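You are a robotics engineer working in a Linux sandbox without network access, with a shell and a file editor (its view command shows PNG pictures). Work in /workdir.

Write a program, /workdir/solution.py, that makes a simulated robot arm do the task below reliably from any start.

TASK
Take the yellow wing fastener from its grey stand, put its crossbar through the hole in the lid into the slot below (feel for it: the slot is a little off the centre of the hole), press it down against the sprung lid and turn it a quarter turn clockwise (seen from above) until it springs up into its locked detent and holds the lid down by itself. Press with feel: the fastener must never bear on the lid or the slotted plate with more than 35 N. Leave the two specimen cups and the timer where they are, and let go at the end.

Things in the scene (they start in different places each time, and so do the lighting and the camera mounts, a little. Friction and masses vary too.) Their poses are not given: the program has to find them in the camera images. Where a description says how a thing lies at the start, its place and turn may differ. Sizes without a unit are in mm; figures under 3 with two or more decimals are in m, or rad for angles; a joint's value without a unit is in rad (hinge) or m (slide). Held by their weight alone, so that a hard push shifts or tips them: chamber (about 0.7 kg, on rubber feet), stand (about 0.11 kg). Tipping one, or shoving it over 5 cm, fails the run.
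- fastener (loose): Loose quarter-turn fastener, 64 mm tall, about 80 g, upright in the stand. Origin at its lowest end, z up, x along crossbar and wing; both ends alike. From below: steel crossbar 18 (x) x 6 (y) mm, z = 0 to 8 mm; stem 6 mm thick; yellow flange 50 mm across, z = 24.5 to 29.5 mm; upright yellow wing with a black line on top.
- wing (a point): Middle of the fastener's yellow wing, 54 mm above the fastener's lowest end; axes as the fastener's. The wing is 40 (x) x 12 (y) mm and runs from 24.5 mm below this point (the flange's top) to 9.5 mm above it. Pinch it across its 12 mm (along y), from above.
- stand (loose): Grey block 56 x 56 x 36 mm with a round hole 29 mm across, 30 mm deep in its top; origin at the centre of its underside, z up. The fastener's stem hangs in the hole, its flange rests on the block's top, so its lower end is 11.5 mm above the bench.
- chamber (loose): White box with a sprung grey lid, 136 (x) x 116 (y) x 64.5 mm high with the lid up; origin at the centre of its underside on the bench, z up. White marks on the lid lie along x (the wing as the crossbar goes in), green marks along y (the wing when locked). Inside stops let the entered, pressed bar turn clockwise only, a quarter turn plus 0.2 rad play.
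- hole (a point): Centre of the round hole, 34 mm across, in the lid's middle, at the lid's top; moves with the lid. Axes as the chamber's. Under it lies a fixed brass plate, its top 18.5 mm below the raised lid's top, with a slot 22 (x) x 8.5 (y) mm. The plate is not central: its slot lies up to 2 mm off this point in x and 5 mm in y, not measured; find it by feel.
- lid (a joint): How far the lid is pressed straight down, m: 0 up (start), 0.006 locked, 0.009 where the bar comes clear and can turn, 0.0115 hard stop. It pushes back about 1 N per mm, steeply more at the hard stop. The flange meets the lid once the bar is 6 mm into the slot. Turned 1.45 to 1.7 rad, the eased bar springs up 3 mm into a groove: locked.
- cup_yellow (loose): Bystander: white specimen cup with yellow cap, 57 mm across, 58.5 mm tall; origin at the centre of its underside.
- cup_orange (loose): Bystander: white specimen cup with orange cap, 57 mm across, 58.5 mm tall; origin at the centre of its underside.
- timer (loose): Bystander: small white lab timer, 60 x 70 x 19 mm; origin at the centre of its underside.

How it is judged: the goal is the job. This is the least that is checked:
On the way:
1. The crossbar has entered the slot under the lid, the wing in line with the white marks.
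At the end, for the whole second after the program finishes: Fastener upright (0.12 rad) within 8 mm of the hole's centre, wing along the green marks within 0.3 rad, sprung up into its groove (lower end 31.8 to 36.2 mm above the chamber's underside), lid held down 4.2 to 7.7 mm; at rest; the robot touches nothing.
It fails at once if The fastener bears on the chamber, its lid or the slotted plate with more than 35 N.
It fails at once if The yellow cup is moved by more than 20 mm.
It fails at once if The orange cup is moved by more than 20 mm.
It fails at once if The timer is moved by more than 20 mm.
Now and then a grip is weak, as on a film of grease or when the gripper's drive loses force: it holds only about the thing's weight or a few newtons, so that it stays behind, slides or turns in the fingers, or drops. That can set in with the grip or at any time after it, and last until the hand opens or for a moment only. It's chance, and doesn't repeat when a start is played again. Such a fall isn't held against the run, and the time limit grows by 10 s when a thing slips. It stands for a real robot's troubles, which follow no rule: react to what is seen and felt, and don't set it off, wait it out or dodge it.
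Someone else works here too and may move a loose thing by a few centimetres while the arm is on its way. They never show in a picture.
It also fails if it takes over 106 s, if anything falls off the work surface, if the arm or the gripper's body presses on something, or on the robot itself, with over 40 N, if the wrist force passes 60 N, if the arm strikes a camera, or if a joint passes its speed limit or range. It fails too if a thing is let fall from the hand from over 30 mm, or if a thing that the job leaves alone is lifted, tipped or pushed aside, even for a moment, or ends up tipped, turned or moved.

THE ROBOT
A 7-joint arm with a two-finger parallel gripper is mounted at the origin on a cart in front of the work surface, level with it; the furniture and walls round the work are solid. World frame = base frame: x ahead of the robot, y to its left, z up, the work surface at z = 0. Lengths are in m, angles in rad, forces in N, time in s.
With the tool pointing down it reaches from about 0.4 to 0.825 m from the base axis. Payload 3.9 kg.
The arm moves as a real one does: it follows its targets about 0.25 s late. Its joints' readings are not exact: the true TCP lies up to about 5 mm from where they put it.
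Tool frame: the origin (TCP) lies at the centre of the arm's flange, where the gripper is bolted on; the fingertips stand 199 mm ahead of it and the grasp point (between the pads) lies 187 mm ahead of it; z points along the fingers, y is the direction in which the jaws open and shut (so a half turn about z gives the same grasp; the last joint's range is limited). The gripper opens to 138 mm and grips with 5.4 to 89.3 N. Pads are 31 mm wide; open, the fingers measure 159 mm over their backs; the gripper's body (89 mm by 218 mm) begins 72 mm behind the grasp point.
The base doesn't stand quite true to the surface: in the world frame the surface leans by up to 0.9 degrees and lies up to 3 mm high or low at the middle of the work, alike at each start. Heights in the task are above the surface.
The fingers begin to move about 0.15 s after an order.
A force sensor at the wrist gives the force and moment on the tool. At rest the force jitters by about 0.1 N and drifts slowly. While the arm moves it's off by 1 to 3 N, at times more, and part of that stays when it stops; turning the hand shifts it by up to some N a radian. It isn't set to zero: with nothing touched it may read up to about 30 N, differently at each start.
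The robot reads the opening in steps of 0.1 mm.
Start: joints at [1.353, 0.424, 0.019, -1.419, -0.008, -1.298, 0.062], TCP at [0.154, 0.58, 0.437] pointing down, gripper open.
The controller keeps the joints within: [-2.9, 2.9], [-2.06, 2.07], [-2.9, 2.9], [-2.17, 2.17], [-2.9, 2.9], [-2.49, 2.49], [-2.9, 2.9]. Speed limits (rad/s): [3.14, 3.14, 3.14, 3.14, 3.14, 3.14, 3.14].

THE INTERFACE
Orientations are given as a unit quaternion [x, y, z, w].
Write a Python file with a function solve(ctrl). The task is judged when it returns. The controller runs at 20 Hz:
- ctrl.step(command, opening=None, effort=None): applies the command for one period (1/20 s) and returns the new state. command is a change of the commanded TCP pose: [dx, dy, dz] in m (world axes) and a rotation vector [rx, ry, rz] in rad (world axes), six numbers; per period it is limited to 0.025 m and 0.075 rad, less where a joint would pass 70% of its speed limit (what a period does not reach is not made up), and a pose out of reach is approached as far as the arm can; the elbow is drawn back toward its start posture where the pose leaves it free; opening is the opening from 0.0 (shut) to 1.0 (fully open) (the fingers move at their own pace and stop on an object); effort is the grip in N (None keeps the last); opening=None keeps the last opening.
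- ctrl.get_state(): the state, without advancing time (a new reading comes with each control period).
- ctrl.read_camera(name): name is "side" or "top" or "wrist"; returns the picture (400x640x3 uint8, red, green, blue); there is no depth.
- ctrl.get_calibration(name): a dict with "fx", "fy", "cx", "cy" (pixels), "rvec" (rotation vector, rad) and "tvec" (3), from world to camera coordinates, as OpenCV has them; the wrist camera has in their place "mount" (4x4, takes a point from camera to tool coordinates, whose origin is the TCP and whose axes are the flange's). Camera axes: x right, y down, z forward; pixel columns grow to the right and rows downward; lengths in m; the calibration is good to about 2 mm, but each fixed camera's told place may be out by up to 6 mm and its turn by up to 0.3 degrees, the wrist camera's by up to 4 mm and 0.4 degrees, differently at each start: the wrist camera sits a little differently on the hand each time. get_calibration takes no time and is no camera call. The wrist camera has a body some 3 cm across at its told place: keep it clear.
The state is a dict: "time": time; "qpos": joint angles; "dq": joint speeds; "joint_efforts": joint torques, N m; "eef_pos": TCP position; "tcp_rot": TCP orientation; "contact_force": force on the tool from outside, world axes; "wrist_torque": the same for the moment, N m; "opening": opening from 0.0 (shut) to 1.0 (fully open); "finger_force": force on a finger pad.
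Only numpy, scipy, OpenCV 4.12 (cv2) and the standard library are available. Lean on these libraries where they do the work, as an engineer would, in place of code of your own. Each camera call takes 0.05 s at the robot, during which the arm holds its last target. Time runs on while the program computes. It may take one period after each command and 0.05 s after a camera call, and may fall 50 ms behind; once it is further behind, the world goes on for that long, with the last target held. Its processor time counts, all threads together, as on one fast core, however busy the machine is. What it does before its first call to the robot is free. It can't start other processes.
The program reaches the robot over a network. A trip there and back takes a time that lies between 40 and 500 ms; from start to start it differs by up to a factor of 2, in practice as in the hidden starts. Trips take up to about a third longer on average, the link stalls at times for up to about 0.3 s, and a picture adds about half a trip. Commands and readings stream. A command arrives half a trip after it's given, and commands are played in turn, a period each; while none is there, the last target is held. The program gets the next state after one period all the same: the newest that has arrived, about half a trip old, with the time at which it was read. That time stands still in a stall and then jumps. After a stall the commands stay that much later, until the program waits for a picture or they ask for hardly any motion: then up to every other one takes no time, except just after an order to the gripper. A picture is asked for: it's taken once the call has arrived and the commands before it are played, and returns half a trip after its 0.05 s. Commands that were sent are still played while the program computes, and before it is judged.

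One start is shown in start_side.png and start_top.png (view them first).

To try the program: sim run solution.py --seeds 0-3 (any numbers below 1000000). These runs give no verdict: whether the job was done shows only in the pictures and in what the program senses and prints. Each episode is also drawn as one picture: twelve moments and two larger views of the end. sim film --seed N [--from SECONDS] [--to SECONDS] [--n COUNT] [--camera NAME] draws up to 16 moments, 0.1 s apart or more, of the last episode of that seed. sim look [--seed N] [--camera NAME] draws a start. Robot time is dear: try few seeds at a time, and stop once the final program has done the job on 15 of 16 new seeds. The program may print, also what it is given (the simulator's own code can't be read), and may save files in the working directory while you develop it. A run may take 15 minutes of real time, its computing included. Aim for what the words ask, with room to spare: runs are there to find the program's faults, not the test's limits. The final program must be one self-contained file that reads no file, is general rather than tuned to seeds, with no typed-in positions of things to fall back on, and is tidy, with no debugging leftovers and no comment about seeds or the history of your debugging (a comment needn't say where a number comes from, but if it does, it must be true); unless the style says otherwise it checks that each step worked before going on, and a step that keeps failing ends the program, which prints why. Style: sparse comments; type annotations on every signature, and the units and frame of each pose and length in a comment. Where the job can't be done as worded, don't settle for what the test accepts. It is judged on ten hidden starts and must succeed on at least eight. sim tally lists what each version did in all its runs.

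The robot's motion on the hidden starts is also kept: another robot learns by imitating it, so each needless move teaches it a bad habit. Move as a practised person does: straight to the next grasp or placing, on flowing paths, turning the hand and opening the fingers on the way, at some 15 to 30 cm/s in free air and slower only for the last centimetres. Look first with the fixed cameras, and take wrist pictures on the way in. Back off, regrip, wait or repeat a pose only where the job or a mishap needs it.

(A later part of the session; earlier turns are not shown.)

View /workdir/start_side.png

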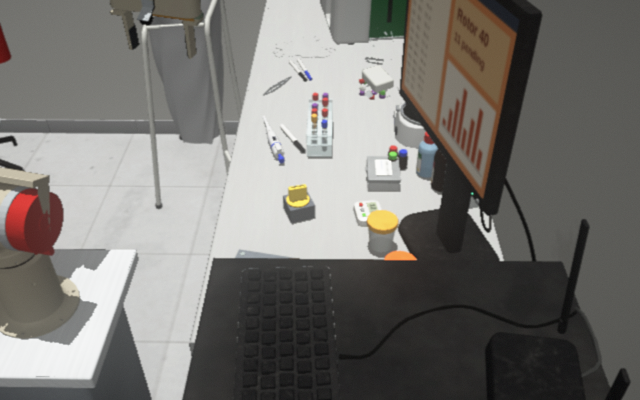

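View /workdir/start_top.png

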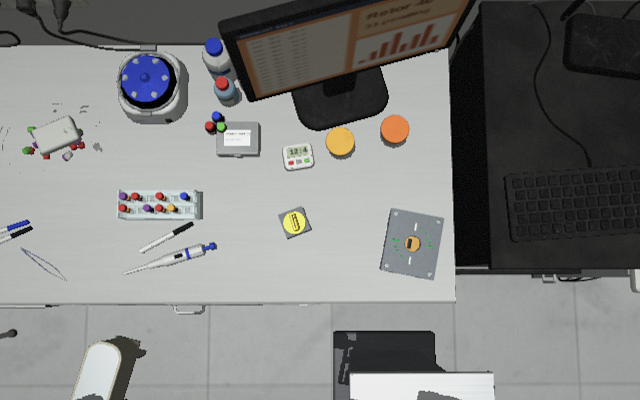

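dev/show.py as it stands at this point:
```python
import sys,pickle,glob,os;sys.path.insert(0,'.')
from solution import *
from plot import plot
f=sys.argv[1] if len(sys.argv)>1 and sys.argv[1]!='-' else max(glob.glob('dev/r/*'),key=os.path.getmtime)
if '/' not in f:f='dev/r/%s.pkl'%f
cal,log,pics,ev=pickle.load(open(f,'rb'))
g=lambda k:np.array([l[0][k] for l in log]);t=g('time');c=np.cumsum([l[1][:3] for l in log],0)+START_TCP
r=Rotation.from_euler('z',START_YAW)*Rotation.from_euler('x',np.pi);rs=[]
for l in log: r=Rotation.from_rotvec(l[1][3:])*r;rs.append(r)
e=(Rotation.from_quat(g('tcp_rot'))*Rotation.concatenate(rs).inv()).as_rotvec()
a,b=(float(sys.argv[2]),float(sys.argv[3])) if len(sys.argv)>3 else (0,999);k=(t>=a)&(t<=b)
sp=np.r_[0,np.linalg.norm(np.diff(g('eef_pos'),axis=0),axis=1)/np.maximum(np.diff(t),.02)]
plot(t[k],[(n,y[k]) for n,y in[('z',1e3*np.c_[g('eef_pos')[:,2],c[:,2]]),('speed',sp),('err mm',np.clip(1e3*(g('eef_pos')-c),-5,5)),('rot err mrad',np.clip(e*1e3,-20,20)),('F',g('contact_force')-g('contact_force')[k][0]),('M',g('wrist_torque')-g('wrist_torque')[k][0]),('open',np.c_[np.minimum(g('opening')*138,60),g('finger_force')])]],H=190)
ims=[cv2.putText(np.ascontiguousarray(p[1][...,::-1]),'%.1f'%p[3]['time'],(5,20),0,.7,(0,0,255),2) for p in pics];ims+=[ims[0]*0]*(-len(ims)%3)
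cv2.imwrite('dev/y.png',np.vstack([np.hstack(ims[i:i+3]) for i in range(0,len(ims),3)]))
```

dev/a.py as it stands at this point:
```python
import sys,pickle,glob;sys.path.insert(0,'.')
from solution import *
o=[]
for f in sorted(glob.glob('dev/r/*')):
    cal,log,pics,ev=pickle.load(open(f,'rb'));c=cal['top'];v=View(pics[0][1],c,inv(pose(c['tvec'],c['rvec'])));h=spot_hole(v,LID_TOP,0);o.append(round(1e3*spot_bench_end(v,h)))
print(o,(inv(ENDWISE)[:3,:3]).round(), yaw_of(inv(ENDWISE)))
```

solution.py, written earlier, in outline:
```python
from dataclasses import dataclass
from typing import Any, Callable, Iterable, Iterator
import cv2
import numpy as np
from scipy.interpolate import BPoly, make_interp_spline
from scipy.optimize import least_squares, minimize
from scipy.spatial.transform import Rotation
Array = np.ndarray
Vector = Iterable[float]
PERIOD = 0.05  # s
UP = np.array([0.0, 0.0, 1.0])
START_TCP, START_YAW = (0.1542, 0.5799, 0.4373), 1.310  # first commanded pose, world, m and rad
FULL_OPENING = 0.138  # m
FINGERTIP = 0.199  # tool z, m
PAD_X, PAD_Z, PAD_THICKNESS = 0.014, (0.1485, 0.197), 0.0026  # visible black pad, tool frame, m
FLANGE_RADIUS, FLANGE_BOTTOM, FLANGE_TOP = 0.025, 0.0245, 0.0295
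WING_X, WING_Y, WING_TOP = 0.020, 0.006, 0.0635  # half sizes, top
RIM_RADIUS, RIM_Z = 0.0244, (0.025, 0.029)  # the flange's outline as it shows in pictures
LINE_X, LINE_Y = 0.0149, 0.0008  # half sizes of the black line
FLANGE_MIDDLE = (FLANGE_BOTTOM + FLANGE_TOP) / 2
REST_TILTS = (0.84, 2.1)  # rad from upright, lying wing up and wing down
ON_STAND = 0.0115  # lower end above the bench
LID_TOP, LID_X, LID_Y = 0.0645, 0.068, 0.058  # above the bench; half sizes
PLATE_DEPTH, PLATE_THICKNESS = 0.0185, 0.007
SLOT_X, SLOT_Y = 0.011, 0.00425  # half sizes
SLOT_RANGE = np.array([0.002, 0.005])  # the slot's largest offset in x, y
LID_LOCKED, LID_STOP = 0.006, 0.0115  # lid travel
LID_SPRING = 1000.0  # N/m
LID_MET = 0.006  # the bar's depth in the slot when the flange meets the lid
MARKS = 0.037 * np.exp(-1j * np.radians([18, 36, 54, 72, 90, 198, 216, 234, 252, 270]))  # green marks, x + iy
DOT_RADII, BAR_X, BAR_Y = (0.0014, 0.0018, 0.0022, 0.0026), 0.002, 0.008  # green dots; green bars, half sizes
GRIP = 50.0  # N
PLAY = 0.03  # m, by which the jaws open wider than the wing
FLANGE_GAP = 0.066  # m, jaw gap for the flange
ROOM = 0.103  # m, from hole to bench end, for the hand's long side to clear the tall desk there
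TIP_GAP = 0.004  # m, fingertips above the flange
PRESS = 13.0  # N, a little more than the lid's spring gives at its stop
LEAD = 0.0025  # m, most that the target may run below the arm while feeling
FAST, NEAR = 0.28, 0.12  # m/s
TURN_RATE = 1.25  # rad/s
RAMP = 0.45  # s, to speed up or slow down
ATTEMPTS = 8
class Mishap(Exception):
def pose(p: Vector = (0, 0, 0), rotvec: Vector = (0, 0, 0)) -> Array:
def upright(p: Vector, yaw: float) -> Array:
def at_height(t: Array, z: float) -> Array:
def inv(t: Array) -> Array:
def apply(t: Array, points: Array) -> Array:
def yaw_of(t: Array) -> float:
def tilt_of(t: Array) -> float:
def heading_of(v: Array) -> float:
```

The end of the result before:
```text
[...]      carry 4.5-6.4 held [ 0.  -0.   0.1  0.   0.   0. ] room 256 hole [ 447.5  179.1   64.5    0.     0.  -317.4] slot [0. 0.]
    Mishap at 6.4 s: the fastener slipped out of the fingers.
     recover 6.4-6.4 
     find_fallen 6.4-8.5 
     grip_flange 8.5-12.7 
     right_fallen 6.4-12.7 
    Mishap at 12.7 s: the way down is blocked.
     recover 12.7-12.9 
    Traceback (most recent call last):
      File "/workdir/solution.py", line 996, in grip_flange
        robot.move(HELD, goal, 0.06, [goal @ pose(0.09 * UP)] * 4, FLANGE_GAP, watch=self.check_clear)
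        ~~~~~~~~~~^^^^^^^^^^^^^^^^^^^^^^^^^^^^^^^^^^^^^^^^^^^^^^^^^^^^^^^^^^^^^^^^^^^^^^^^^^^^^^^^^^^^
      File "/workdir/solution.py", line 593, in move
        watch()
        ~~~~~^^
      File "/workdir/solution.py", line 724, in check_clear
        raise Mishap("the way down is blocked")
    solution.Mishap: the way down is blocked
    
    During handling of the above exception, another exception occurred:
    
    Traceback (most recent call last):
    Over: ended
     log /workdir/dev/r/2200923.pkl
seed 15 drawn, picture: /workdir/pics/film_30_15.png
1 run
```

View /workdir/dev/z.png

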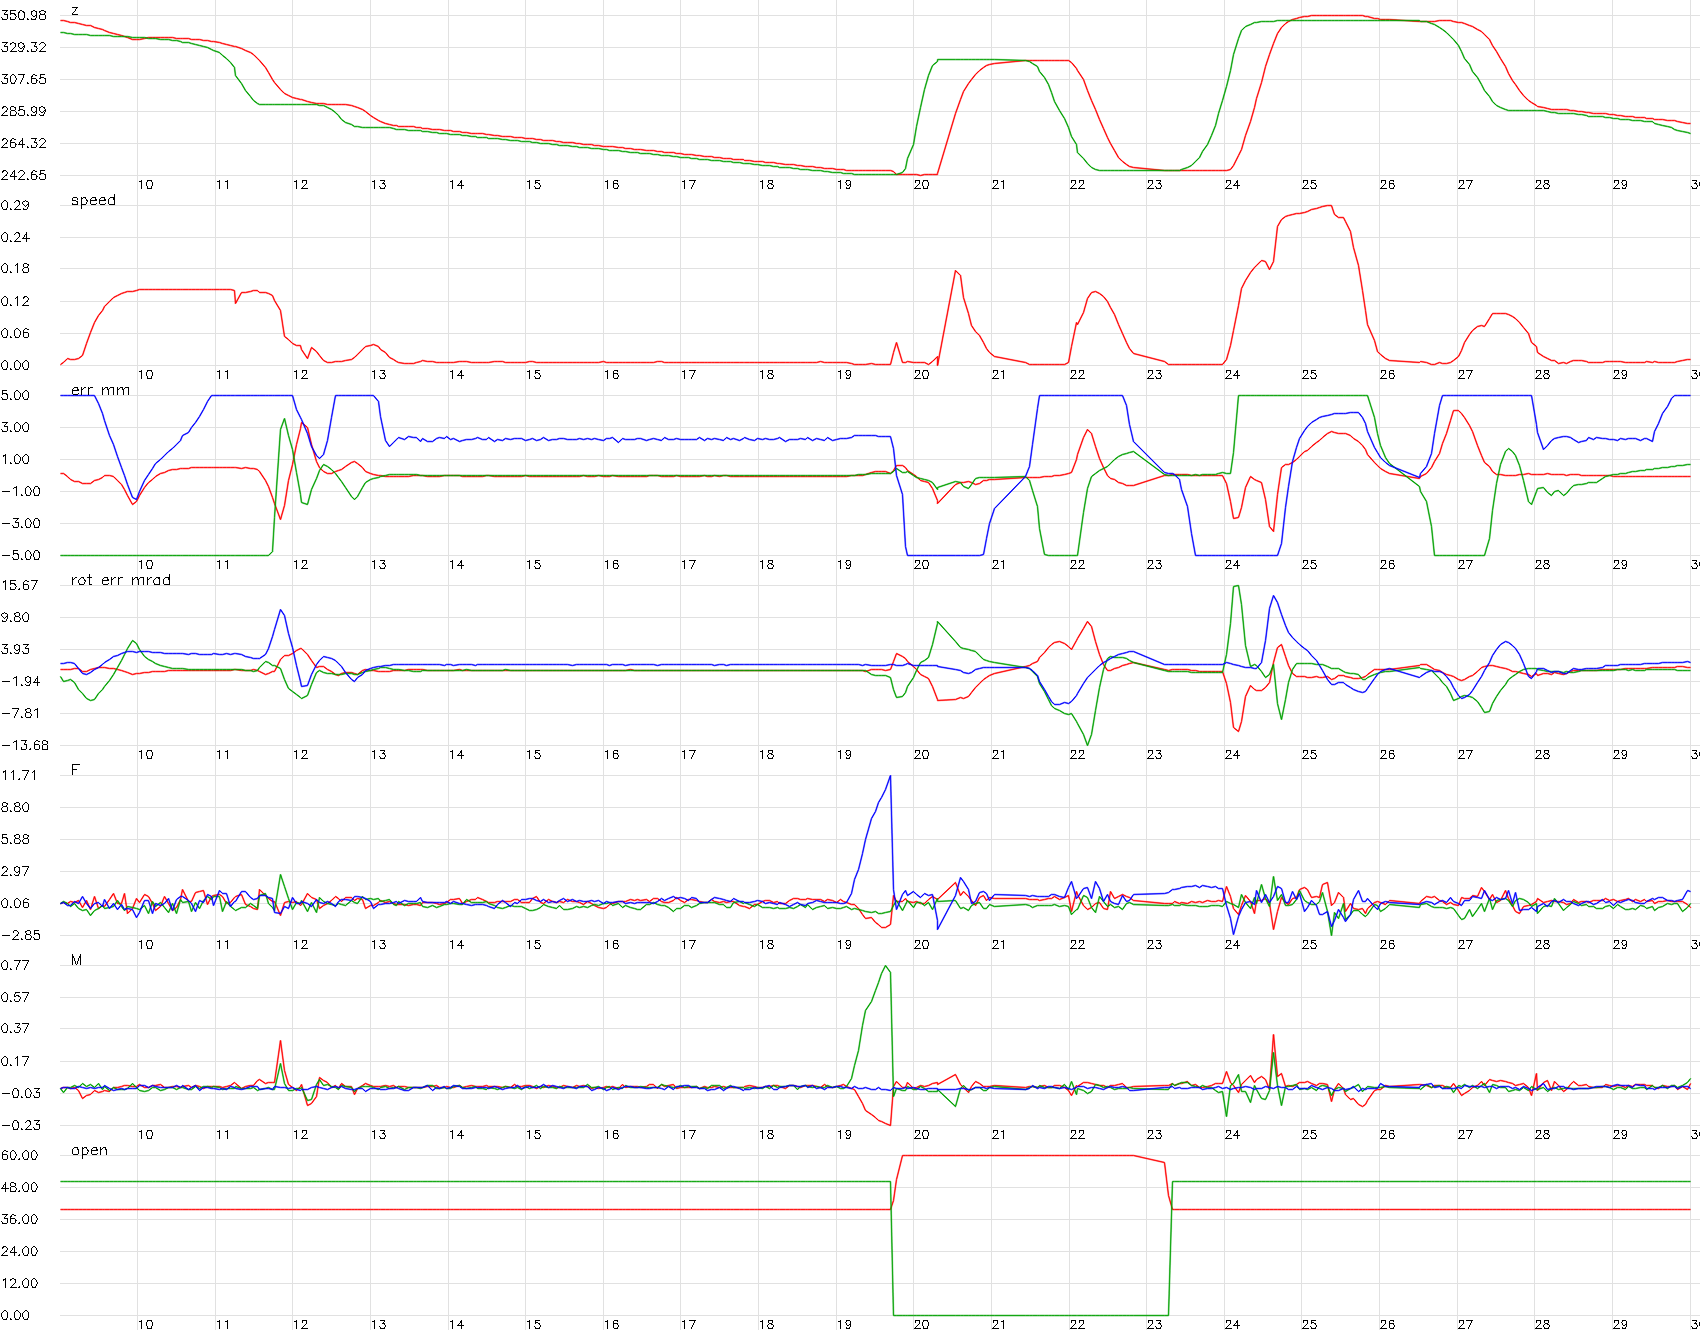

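```bash
cd /workdir; python3 dev/show.py 2198495; cp dev/y.png dev/x.png; python3 dev/show.py 2200923 10 14
```

View /workdir/dev/x.png

View /workdir/dev/y.png

View /workdir/pics/film_30_15.png

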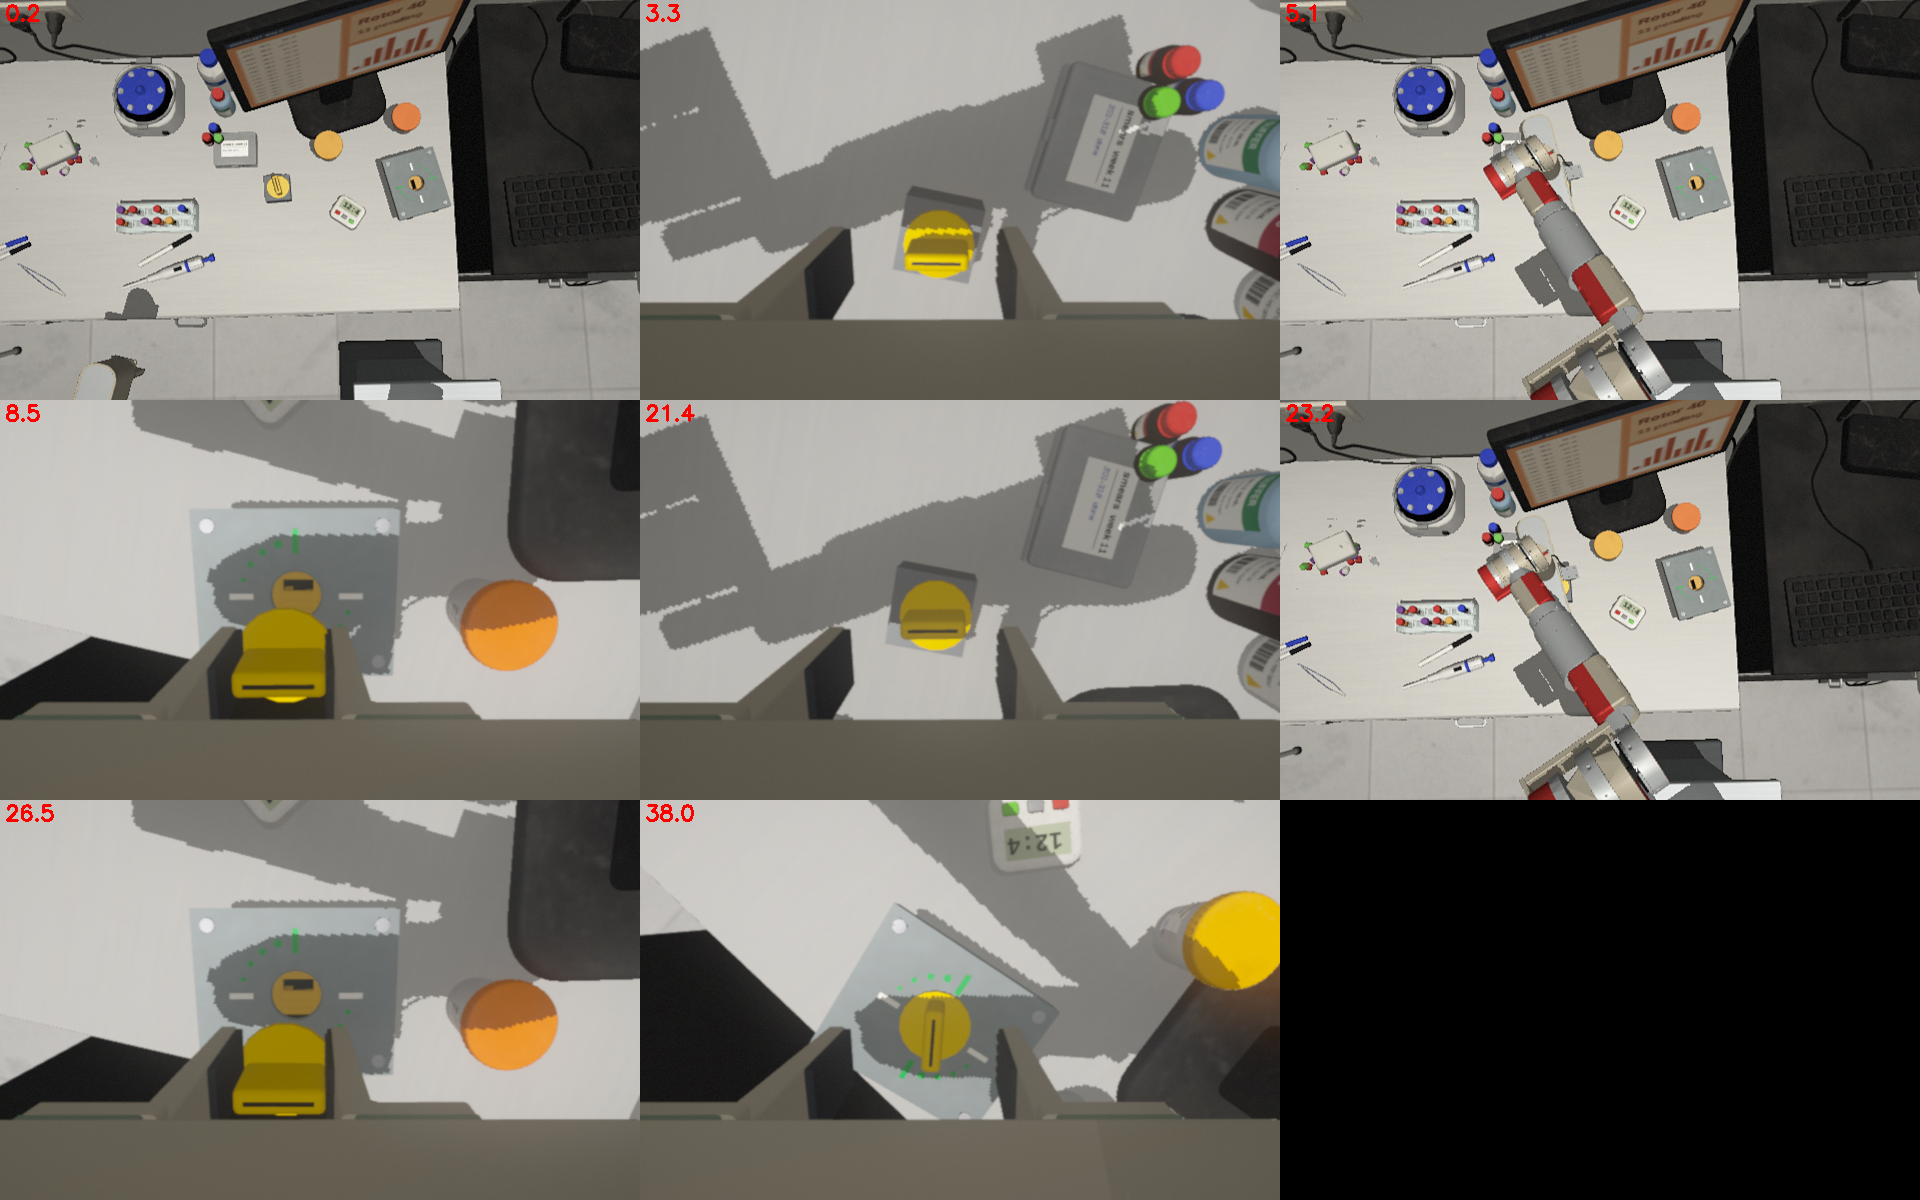

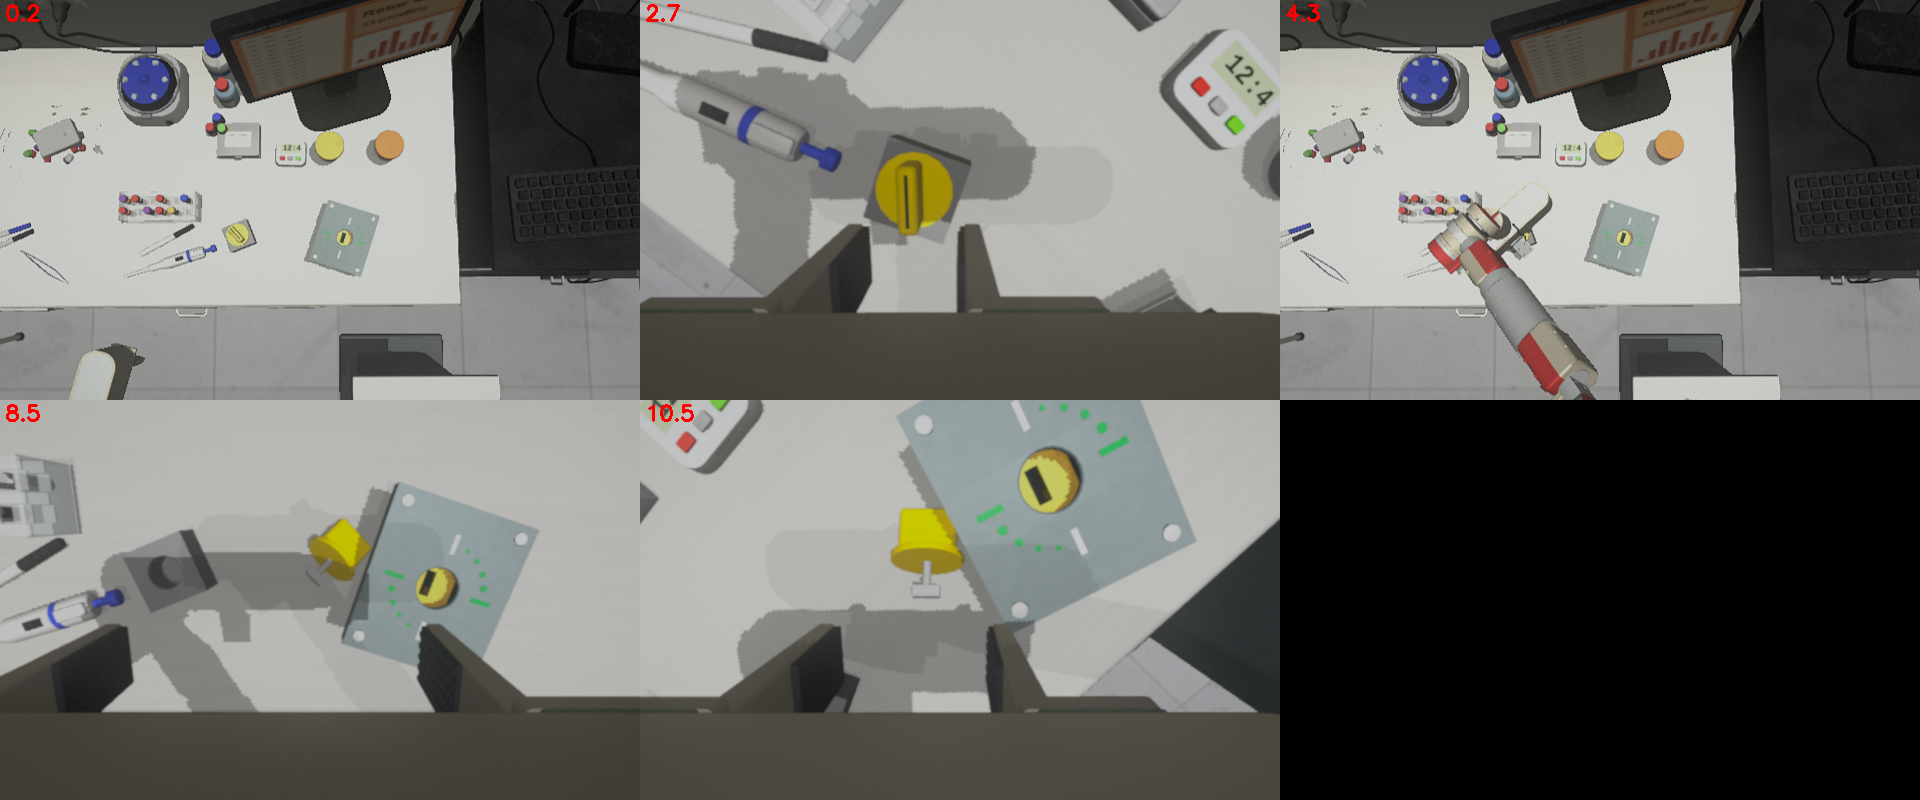

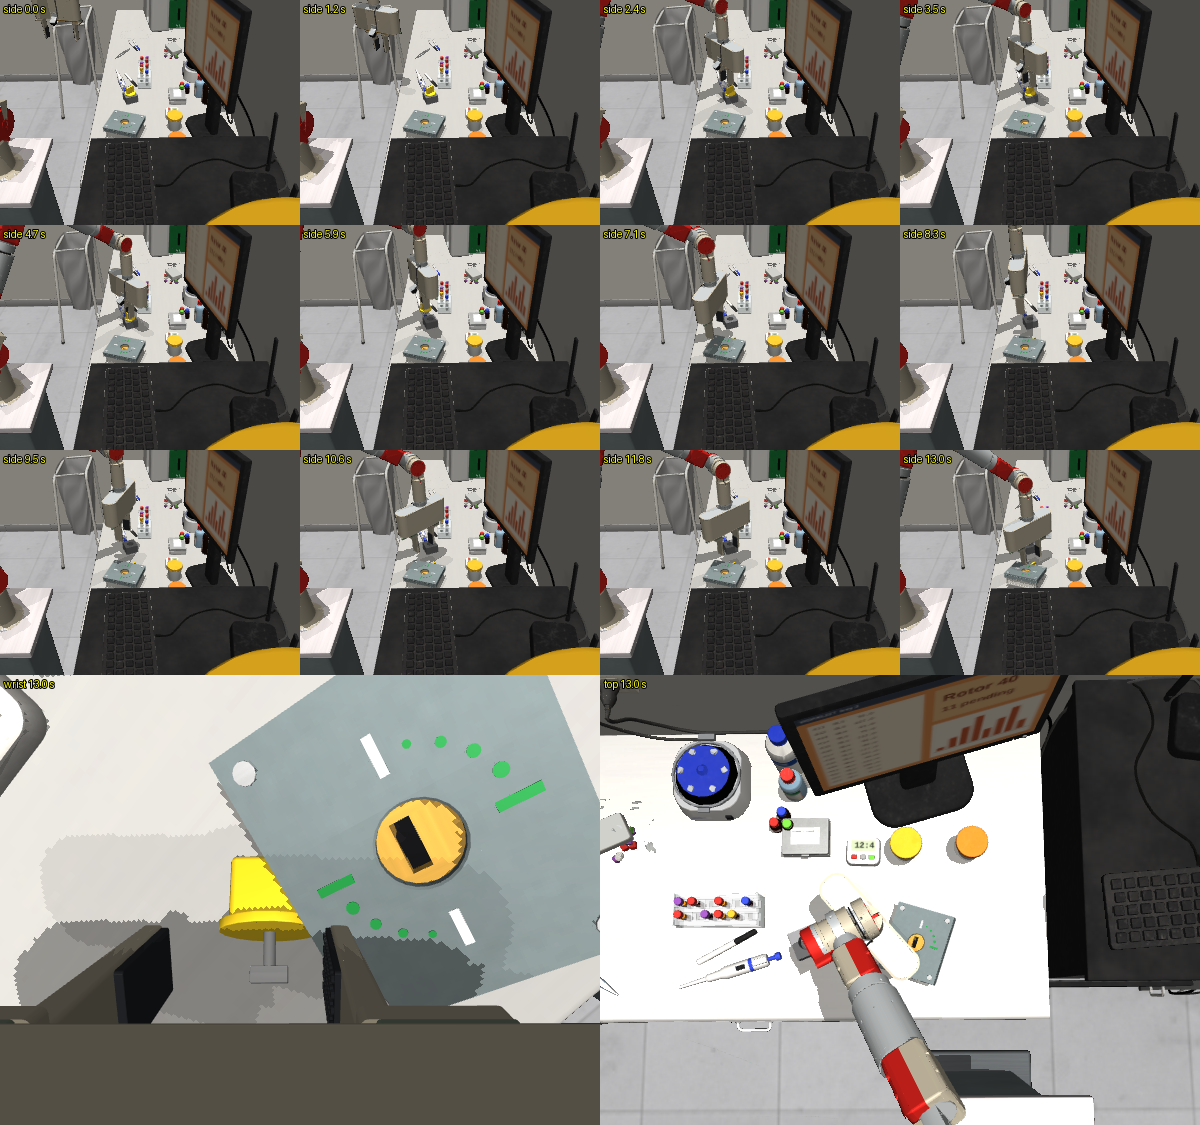

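```bash
cd /workdir; wc -l solution.py; cat > dev/a.py <<'E'
import sys,pickle,glob;sys.path.insert(0,'.')
from solution import *
np.set_printoptions(precision=1,suppress=True,linewidth=160)
def T(s): return pose(s['eef_pos'],Rotation.from_quat(s['tcp_rot']).as_rotvec())
cal,log,pics,ev=pickle.load(open('dev/r/2198495.pkl','rb'));c=np.cumsum([l[1][:3] for l in log],0)+START_TCP;w=cal['wrist']
tip=lambda s:apply(T(s),np.array([0,0,.23]))*1e3
for i,l in enumerate(log):
    if 2.3<l[0]['time']<3.6: print(l[0]['time'],(l[0]['eef_pos']-c[i])*1e3,tip(l[0]),yaw_of(T(l[0])).__round__(3))
for k in(1,4):
  p=pics[k];print(p[2]['time'],p[3]['time'],tip(p[2]),tip(p[3]));t=T(p[3]);v=View(p[1],w,t@w['mount'],t);cam=true_camera(v,.07);v.camera=cam;mount=inv(t)@cam;print(mount[:3,3]*1e3);v.hide_hand(.07);print(spot_fastener(v,.0115,0)[:3,3]*1e3,measure_standing(v,.0115,0)[0][:3,3]*1e3)
p=pics[-1];t=T(p[3]);v=View(p[1],w,t@mount,t)
for b in yellow_blobs(v,.1,.7,.0032): print(np.argwhere(b).mean(0),b.sum(),np.median((v.g[b]-.3*v.b[b])/v.r[b]))
for f in sorted(glob.glob('dev/r/*'))[-12:]:
    cal,log,pics,ev=pickle.load(open(f,'rb'));print(f,[np.linalg.norm(tip(p[2])-tip(p[3])).round(1).item() for p in pics if p[0]=='wrist'][:6])
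E
python3 dev/a.py
```

```text
1044 solution.py
2.3417 [-87.6  49.6  26.6] [483.8 382.9 116.9] 1.717
2.4 [-77.1  43.4  23.7] [497.  375.1 113.2] 1.733
2.4417 [-68.9  38.5  21.4] [506.5 369.4 110.5] 1.745
2.4917 [-58.   32.   18.3] [517.8 362.7 107.3] 1.758
2.55 [-45.2  24.   14.8] [530.7 354.8 103.8] 1.772
2.5917 [-36.3  18.1  12.5] [539.7 349.1 101.5] 1.78
2.6417 [-26.   10.7   9.9] [550.3 341.9  98.9] 1.787
2.6833 [-18.1   4.6   8.1] [559.1 335.7  97.1] 1.79
2.75 [-8.6 -2.5  6.2] [569.8 328.5  95.3] 1.796
2.8 [-4.5 -5.4  5.1] [573.8 325.2  94.1] 1.801
2.85 [-2.2 -6.   3.8] [575.6 324.7  92.8] 1.808
2.9 [-1.4 -4.6  2.7] [575.9 326.5  91.7] 1.815
2.95 [-1.8 -1.3  1.8] [574.8 330.6  90.8] 1.825
3.3583 [ 0.5 -1.1  0. ] [576.7 330.7  88.9] 1.832
3.4 [ 1.3 -2.3  0.6] [577.7 328.8  88.9] 1.829
3.4417 [ 1.1 -1.9  1.8] [577.8 328.4  88.9] 1.829
3.5 [-0.4  0.7  3.7] [576.4 329.9  88.8] 1.831
3.5583 [-2.   3.6  6.6] [575.5 331.1  88.8] 1.834
2.95 3.3 [574.8 330.6  90.8] [575.2 333.1  89. ]
[68.9 17.8 20.6]
[583.2 311.2  11.5] [583.1 311.7  12.3]
21.0333 21.3667 [579.9 320.   88.5] [580.1 320.4  90.2]
[68.7 17.9 20.6]
[581.1 318.1  11.5] [580.7 318.6  13.5]
[143.2 595.5] 8436 0.8051948
[227.3 294.3] 4154 0.78881985
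dev/r/2184542.pkl [2.4, 0.8]
dev/r/2184553.pkl [2.6, 1.4]
dev/r/2184626.pkl [1.7, 2.2]
dev/r/2184784.pkl [3.0, 2.4]
dev/r/2184845.pkl [2.5, 1.0]
dev/r/2189310.pkl [3.0, 0.3, 2.0, 2.6]
dev/r/2192317.pkl [2.5, 2.1, 2.6, 2.2, 2.4, 4.0]
dev/r/2197171.pkl [5.5, 0.5, 1.0, 2.0]
dev/r/2198495.pkl [3.2, 2.1, 1.8, 1.8, 2.4]
dev/r/2200072.pkl [3.0, 0.7, 2.0, 2.5, 0.8, 1.8]
dev/r/2200389.pkl [2.4, 2.1, 2.4, 2.3, 2.0, 3.2]
dev/r/2200923.pkl [2.3, 2.7, 4.0]
```

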